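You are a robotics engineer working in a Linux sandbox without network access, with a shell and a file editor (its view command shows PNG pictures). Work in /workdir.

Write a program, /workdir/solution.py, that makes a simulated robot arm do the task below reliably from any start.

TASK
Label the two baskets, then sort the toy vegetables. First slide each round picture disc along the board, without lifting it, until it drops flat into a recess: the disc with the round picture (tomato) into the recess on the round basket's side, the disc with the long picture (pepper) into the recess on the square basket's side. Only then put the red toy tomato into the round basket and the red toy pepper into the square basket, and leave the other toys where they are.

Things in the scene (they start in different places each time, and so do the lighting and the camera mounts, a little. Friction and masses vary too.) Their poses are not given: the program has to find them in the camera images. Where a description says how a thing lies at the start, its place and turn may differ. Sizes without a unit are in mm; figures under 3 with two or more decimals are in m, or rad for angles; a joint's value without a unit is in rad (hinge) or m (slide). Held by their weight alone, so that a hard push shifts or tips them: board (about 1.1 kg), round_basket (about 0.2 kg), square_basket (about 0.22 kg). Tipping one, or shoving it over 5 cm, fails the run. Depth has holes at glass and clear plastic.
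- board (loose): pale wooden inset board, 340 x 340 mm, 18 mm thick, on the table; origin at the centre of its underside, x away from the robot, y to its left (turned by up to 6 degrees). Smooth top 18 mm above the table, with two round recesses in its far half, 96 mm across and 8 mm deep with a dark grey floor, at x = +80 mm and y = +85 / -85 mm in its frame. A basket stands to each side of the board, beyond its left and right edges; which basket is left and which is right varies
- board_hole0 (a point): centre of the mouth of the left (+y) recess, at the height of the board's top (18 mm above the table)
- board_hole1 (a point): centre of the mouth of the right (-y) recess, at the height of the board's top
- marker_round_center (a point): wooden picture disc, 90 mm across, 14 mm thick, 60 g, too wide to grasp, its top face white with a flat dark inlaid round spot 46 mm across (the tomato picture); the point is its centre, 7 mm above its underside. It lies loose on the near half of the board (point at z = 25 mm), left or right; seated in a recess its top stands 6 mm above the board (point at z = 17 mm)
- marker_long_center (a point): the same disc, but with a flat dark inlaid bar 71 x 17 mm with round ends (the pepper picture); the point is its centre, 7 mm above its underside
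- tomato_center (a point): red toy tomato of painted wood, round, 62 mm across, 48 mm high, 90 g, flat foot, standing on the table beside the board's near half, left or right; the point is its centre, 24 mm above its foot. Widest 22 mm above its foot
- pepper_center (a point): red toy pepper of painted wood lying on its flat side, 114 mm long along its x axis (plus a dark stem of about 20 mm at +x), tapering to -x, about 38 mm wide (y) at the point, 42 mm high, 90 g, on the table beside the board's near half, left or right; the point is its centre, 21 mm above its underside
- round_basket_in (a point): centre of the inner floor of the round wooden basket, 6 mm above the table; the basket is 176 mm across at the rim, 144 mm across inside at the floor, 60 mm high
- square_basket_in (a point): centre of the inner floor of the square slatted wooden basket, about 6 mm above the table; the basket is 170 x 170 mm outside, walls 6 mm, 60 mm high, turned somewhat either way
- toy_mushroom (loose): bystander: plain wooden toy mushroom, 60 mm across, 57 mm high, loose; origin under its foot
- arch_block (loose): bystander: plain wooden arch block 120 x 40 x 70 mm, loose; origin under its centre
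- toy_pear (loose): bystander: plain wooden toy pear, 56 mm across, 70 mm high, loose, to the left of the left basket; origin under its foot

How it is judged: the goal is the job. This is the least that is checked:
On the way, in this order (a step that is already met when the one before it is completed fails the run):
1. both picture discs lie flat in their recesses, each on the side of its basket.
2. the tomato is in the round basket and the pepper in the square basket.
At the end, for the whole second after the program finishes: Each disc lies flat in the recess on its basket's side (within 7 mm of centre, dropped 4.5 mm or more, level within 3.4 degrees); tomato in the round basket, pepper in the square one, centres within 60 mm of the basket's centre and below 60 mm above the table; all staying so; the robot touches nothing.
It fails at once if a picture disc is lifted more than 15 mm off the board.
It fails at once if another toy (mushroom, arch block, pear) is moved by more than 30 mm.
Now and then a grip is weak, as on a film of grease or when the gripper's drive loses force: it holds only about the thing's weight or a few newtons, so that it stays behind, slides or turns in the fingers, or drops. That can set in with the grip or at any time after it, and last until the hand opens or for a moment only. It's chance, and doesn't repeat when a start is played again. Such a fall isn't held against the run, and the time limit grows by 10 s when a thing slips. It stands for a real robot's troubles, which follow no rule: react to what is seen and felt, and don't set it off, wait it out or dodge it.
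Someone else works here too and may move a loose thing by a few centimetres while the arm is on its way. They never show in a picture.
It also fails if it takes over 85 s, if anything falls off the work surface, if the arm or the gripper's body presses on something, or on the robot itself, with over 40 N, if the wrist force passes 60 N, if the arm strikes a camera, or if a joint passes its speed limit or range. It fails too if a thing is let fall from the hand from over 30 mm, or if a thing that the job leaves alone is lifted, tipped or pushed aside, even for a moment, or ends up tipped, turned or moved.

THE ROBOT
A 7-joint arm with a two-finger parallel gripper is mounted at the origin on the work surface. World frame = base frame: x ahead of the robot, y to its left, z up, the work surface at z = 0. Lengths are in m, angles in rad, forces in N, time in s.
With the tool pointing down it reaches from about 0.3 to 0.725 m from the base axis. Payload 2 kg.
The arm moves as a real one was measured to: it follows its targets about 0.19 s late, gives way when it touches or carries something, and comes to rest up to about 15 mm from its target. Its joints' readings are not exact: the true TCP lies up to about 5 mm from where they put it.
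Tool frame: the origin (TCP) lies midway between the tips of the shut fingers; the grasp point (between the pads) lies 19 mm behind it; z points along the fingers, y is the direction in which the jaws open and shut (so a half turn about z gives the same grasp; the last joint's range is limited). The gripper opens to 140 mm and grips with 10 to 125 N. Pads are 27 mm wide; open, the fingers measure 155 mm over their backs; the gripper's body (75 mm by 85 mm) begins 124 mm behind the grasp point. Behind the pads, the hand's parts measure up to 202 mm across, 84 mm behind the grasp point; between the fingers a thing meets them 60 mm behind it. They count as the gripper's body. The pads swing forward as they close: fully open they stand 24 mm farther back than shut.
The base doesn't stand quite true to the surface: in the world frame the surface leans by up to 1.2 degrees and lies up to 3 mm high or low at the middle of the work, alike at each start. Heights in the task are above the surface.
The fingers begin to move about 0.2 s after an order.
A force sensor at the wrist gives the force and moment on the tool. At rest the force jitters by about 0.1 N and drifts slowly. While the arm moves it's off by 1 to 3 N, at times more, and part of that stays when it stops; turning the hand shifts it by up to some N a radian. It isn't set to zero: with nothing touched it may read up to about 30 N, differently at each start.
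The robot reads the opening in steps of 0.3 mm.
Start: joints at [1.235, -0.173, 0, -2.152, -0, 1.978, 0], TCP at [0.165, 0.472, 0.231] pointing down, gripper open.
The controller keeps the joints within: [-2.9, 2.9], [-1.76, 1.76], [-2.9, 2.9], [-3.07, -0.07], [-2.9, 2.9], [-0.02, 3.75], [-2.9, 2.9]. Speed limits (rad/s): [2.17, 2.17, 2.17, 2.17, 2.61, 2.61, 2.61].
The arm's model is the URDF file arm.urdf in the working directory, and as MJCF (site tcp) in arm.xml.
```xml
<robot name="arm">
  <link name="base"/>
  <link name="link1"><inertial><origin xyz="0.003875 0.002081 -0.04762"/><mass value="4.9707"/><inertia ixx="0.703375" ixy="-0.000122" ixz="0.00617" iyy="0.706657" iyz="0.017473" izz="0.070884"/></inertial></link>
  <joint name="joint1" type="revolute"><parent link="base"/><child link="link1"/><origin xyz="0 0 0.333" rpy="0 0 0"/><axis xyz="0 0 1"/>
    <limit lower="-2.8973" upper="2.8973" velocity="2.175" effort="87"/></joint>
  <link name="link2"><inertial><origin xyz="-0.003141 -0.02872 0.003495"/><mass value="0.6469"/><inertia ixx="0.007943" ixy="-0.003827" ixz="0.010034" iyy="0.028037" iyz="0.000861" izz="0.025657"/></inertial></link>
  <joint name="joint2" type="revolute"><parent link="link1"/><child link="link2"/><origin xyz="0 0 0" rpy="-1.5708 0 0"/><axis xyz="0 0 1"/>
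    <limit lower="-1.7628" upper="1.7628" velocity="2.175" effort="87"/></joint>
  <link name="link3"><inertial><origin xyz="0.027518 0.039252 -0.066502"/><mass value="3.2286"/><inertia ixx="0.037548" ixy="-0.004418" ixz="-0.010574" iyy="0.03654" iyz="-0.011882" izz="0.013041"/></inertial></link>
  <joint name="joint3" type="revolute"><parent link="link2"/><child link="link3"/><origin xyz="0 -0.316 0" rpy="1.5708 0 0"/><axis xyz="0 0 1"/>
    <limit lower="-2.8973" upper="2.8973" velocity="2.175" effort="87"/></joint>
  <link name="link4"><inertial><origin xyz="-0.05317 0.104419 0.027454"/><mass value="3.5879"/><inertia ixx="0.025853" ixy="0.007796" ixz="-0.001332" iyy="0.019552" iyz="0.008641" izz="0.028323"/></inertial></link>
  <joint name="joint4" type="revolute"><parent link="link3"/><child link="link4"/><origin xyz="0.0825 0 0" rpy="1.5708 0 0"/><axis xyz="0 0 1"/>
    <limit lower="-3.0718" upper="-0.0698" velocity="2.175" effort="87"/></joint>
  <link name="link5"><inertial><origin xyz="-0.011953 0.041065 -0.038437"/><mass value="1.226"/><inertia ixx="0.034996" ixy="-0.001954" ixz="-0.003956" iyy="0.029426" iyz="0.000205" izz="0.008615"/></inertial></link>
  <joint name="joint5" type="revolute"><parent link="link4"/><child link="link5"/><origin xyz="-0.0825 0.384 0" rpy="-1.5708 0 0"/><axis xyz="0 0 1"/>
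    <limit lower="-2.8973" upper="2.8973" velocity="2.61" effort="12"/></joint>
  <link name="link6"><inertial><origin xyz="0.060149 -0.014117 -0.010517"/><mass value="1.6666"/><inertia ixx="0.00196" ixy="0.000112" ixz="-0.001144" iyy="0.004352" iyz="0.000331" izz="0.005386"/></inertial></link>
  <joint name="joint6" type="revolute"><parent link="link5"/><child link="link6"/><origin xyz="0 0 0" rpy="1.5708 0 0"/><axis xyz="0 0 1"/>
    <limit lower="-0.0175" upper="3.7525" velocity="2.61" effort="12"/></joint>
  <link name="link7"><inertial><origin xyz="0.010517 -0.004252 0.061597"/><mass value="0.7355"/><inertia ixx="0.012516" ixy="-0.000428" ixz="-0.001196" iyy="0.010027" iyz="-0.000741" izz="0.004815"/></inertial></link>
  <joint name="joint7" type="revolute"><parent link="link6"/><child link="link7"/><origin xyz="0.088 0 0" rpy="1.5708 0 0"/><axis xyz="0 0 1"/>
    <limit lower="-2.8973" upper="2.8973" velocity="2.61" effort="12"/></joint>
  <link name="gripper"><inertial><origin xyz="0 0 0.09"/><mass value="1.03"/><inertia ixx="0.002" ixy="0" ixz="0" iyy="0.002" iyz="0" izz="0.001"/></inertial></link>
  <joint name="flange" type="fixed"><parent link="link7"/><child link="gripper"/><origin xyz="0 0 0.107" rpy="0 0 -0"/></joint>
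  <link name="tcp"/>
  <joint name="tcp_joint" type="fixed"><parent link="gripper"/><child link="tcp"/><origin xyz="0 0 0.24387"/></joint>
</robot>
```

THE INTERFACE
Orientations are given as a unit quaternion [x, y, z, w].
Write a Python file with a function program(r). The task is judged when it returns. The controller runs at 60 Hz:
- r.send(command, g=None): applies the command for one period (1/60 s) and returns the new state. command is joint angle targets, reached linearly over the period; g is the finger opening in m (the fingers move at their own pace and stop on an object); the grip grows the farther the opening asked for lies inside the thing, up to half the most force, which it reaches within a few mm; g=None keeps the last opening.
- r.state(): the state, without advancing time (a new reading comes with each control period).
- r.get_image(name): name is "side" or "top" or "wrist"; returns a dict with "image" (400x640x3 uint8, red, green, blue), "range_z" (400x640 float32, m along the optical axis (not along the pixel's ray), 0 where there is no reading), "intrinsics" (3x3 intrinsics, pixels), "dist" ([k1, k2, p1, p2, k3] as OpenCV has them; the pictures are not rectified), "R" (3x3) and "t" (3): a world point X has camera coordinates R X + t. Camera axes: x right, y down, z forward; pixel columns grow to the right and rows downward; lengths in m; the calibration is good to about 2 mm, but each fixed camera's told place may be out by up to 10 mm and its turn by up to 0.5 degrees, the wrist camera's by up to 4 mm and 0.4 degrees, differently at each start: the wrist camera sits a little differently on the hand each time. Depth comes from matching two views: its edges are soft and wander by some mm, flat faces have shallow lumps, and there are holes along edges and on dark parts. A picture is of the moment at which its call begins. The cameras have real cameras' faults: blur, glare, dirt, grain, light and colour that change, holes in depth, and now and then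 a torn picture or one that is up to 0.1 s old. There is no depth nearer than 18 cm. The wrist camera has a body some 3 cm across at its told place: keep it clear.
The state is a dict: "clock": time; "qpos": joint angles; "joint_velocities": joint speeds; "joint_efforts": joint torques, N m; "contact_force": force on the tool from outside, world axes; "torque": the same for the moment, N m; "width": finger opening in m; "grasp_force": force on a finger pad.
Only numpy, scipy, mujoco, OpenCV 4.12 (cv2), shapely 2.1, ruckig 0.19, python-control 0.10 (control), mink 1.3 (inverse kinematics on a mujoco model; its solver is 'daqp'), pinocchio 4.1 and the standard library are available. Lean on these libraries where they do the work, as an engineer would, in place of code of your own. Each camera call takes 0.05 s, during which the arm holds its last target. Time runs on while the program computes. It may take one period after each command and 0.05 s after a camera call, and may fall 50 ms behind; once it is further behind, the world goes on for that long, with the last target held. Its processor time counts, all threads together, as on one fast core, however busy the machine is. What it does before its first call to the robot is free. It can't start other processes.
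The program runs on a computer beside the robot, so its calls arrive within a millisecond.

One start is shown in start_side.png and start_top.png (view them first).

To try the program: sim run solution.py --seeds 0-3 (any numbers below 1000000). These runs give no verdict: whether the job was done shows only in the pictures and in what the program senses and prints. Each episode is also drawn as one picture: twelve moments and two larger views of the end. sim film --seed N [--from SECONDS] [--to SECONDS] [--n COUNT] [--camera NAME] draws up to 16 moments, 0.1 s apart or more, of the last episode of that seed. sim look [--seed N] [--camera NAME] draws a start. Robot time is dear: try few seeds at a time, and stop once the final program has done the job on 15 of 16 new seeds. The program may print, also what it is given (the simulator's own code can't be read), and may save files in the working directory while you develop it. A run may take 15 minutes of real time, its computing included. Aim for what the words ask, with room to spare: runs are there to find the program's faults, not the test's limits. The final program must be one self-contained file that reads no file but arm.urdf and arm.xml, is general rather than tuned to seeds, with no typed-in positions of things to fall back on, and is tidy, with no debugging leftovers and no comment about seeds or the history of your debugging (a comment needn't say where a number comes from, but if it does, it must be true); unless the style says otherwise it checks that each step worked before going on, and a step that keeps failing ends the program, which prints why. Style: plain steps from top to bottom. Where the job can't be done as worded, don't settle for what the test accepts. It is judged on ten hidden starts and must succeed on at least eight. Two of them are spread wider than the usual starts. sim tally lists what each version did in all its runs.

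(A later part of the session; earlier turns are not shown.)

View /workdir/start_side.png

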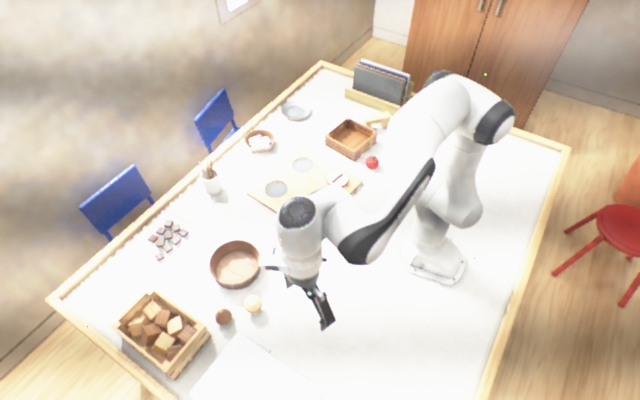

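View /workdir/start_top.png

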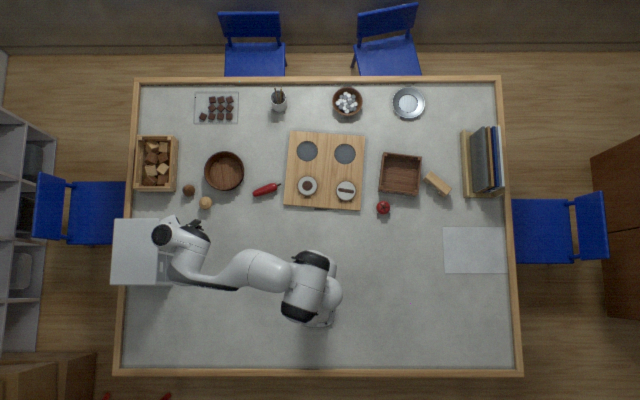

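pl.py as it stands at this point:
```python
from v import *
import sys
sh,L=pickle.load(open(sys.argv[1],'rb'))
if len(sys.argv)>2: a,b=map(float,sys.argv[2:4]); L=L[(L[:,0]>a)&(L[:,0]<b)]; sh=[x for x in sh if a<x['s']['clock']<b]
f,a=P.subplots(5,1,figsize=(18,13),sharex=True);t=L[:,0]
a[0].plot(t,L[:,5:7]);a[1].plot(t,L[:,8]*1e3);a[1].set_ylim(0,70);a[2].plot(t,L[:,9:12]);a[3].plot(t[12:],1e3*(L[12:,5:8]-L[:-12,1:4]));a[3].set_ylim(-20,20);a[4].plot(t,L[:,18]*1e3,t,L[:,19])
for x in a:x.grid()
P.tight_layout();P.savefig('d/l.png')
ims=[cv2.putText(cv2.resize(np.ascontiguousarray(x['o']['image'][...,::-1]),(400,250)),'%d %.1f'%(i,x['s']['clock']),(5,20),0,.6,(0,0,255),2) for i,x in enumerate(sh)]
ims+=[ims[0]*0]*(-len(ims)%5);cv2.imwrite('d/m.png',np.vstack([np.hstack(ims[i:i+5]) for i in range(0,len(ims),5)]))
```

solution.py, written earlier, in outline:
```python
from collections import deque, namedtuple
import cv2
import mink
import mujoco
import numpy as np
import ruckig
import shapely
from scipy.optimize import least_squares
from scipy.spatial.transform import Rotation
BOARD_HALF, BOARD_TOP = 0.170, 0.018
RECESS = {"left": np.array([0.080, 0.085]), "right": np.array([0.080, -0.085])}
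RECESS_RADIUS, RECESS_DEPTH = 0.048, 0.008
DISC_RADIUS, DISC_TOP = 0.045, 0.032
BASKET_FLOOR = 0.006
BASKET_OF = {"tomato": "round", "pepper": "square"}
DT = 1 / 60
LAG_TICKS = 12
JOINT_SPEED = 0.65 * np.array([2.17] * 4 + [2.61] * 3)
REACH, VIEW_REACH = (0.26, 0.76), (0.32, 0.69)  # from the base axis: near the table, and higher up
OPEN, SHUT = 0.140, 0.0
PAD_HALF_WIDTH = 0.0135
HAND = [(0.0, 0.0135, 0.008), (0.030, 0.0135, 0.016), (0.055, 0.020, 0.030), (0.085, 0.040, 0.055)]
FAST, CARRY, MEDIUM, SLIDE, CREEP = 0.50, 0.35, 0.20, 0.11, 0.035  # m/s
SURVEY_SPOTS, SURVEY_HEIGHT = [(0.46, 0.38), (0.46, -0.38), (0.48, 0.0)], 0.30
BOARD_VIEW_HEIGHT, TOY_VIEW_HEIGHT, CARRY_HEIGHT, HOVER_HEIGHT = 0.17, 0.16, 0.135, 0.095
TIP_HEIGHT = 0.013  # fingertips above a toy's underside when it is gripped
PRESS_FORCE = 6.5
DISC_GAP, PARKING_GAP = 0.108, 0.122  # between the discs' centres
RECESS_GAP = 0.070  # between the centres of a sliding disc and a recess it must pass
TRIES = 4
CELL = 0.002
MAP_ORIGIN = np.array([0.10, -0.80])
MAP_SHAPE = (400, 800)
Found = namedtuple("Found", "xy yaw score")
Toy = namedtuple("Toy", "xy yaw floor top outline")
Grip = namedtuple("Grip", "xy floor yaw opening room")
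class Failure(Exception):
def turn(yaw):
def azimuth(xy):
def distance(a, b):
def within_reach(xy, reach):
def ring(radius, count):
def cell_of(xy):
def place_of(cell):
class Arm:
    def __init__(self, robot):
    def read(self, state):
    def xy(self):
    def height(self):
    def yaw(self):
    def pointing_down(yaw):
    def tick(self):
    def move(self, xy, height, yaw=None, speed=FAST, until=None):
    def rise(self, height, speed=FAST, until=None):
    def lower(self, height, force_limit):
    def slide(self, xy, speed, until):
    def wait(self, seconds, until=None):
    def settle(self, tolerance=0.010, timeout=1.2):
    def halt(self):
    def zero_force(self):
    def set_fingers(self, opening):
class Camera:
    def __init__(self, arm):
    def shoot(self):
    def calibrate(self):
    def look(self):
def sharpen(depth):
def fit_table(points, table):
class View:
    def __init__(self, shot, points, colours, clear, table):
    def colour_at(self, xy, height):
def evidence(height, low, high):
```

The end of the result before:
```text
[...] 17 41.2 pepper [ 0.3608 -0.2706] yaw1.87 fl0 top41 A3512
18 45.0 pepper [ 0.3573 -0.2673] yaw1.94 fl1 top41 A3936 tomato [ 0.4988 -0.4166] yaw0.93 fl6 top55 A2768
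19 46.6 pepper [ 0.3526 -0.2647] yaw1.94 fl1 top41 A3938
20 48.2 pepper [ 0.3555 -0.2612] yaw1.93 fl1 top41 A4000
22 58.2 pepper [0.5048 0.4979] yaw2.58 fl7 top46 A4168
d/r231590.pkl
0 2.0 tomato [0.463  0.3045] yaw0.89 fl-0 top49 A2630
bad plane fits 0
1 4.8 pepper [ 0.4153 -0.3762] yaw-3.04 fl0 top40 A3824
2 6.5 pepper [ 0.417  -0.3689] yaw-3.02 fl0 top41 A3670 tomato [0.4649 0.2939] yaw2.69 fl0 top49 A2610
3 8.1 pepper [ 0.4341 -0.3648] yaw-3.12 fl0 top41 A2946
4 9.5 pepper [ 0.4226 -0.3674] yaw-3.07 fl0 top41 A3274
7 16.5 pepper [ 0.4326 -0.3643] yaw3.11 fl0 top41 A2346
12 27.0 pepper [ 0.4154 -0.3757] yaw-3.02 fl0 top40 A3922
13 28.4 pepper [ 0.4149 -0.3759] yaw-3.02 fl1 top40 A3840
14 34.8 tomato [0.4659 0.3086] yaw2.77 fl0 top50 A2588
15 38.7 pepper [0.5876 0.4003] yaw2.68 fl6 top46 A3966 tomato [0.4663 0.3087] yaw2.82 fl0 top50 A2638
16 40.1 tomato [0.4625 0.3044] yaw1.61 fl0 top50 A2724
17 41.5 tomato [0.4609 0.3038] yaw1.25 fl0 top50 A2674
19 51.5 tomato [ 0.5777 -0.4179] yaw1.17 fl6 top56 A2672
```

```bash
cd /workdir; cat > t3.py <<'E'
import solution as S, pickle, numpy as np, sys, cv2
class R:
    def state(s): return s.s
    def get_image(s,n): return s.o
S.sharpen=lambda d:d
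out=[]
for arg in sys.argv[1:]:
    n,*idx=arg.split(','); sh,L=pickle.load(open(n,'rb')); r=R(); r.s=sh[0]['s']; arm=S.Arm(r); cam=S.Camera(arm)
    for i,x in enumerate(sh):
        r.o=x['o']; arm.read(x['s']); v=cam.look()
        if str(i) in idx:
            H=v.height;c=cv2.applyColorMap(np.clip(np.nan_to_num((H+.01)/.1)*255,0,255).astype(np.uint8),cv2.COLORMAP_TURBO);c[np.isnan(H)]=0
            c=cv2.resize(c,None,fx=3,fy=3,interpolation=0); c[1::3,1::3][v.red]=(255,0,255)
            for t in S.find_toys(v).values(): cv2.polylines(c,[(S.cell_of(np.array(t.outline.exterior.coords))[:,::-1]*3+1).astype(np.int32)],1,(255,255,255))
            a,b=S.cell_of(arm.xy)*3; c=cv2.copyMakeBorder(c,200,200,200,200,0)
            out.append(np.hstack([x['o']['image'][...,::-1],c[a:a+400,b:b+400]]))
out+=[out[0]*0]*(len(out)%2)
cv2.imwrite('d/m.png',np.vstack([np.hstack(out[i:i+2]) for i in range(0,len(out),2)]))
E
python t3.py d/r231580.pkl,16,17 d/r231590.pkl,13,15
```

View /workdir/d/m.png

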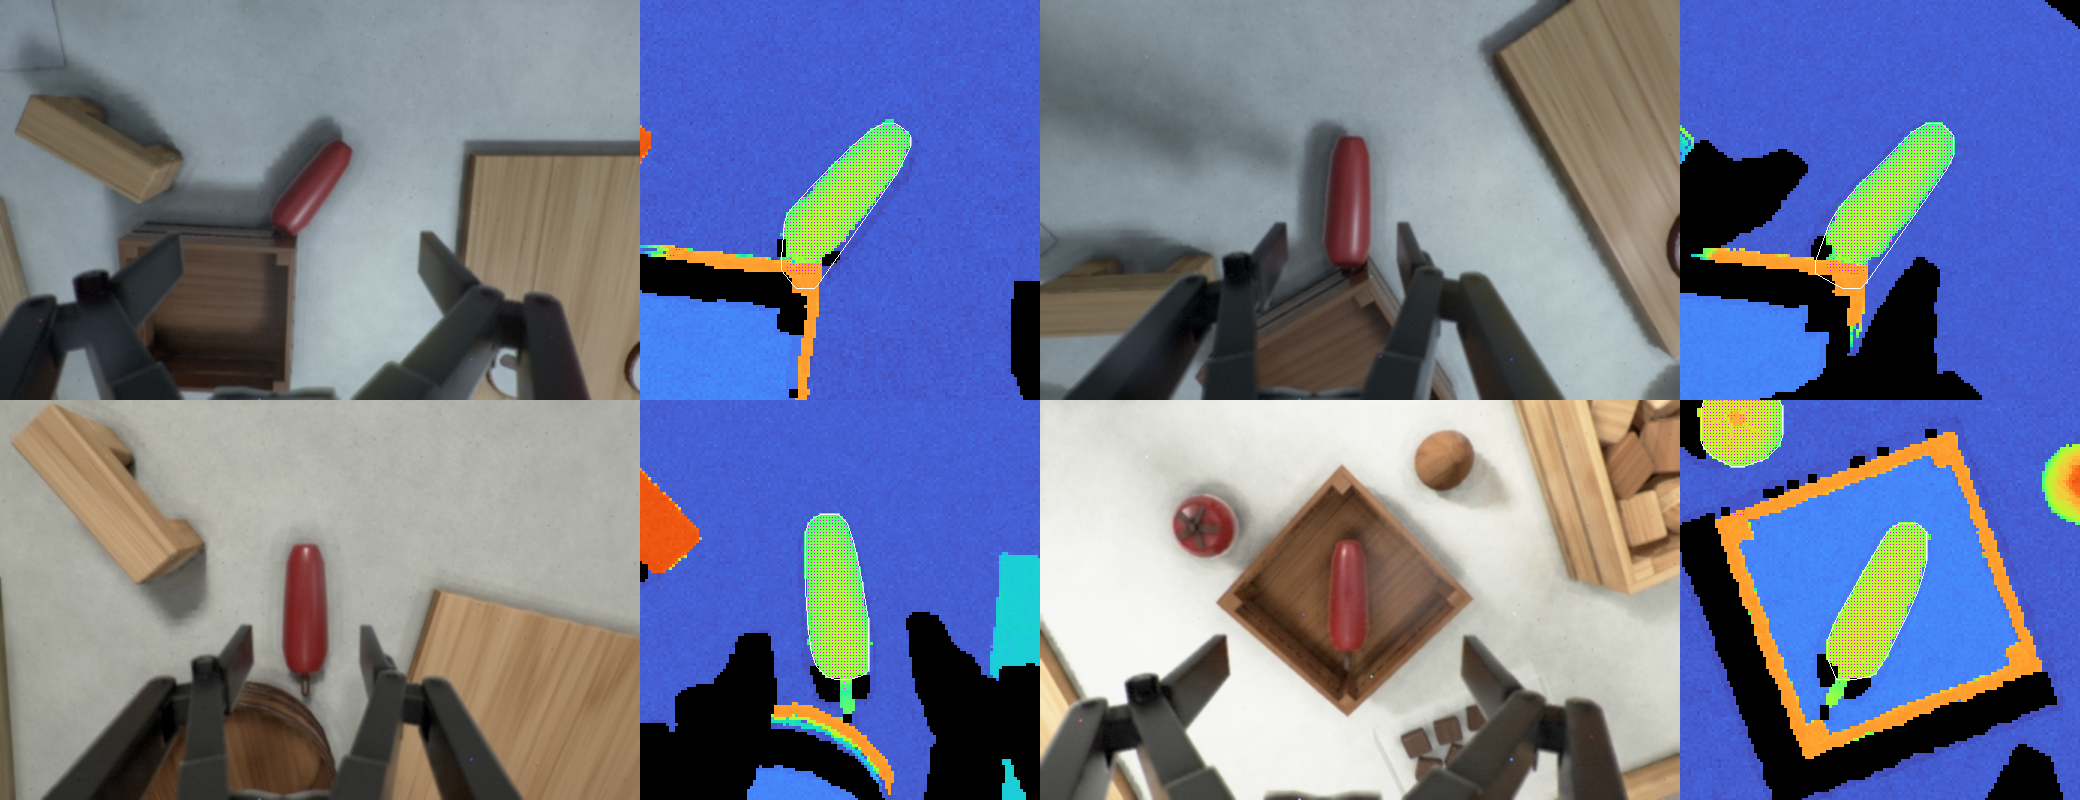

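```bash
cd /workdir; sim film --seed 7 --from 42 --to 44.2 --n 12 --camera wrist; python pl.py d/r231580.pkl 40 46
```

View /workdir/d/l.png

```text
picture: /workdir/pics/part_0_7.png
```

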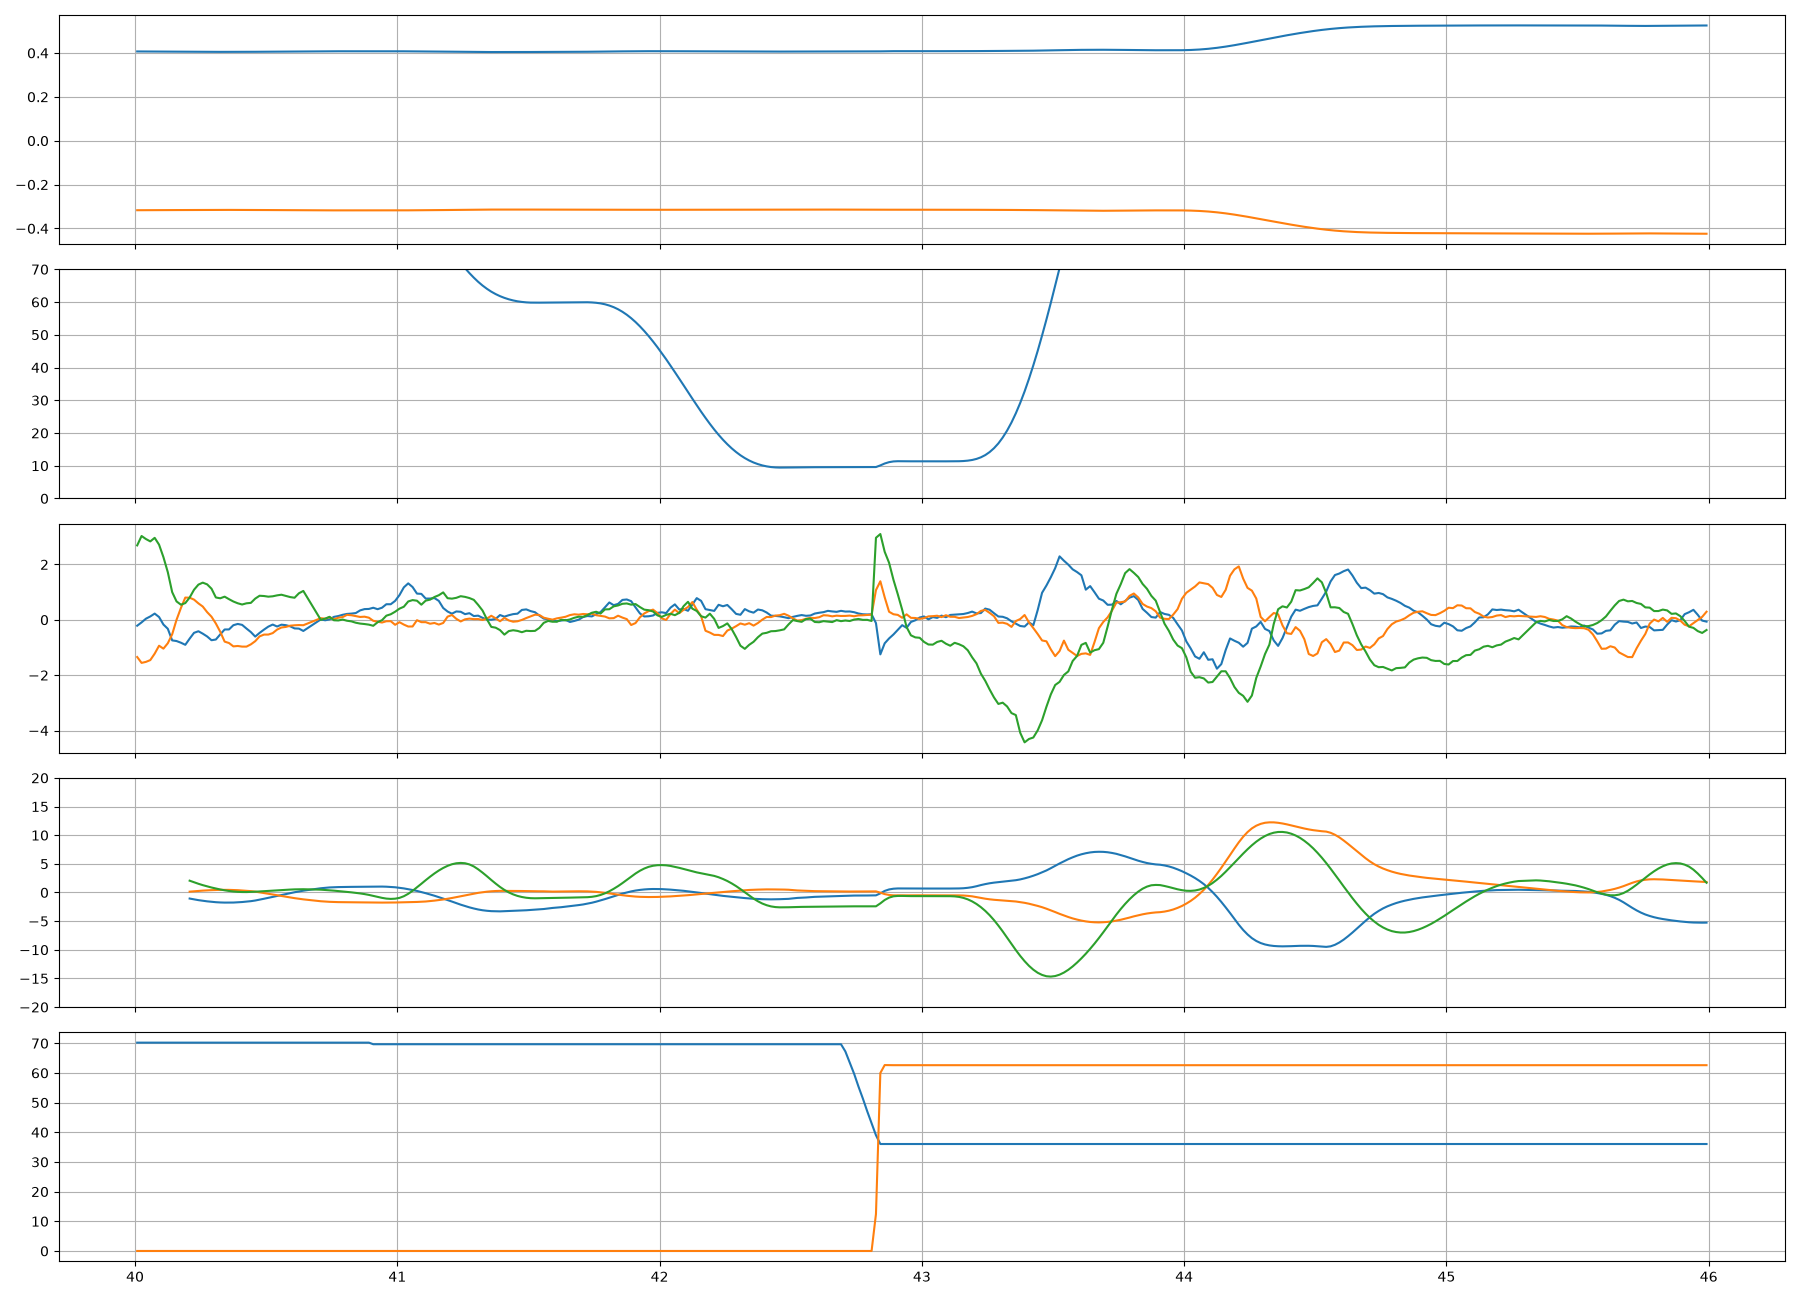

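View /workdir/pics/part_0_7.png

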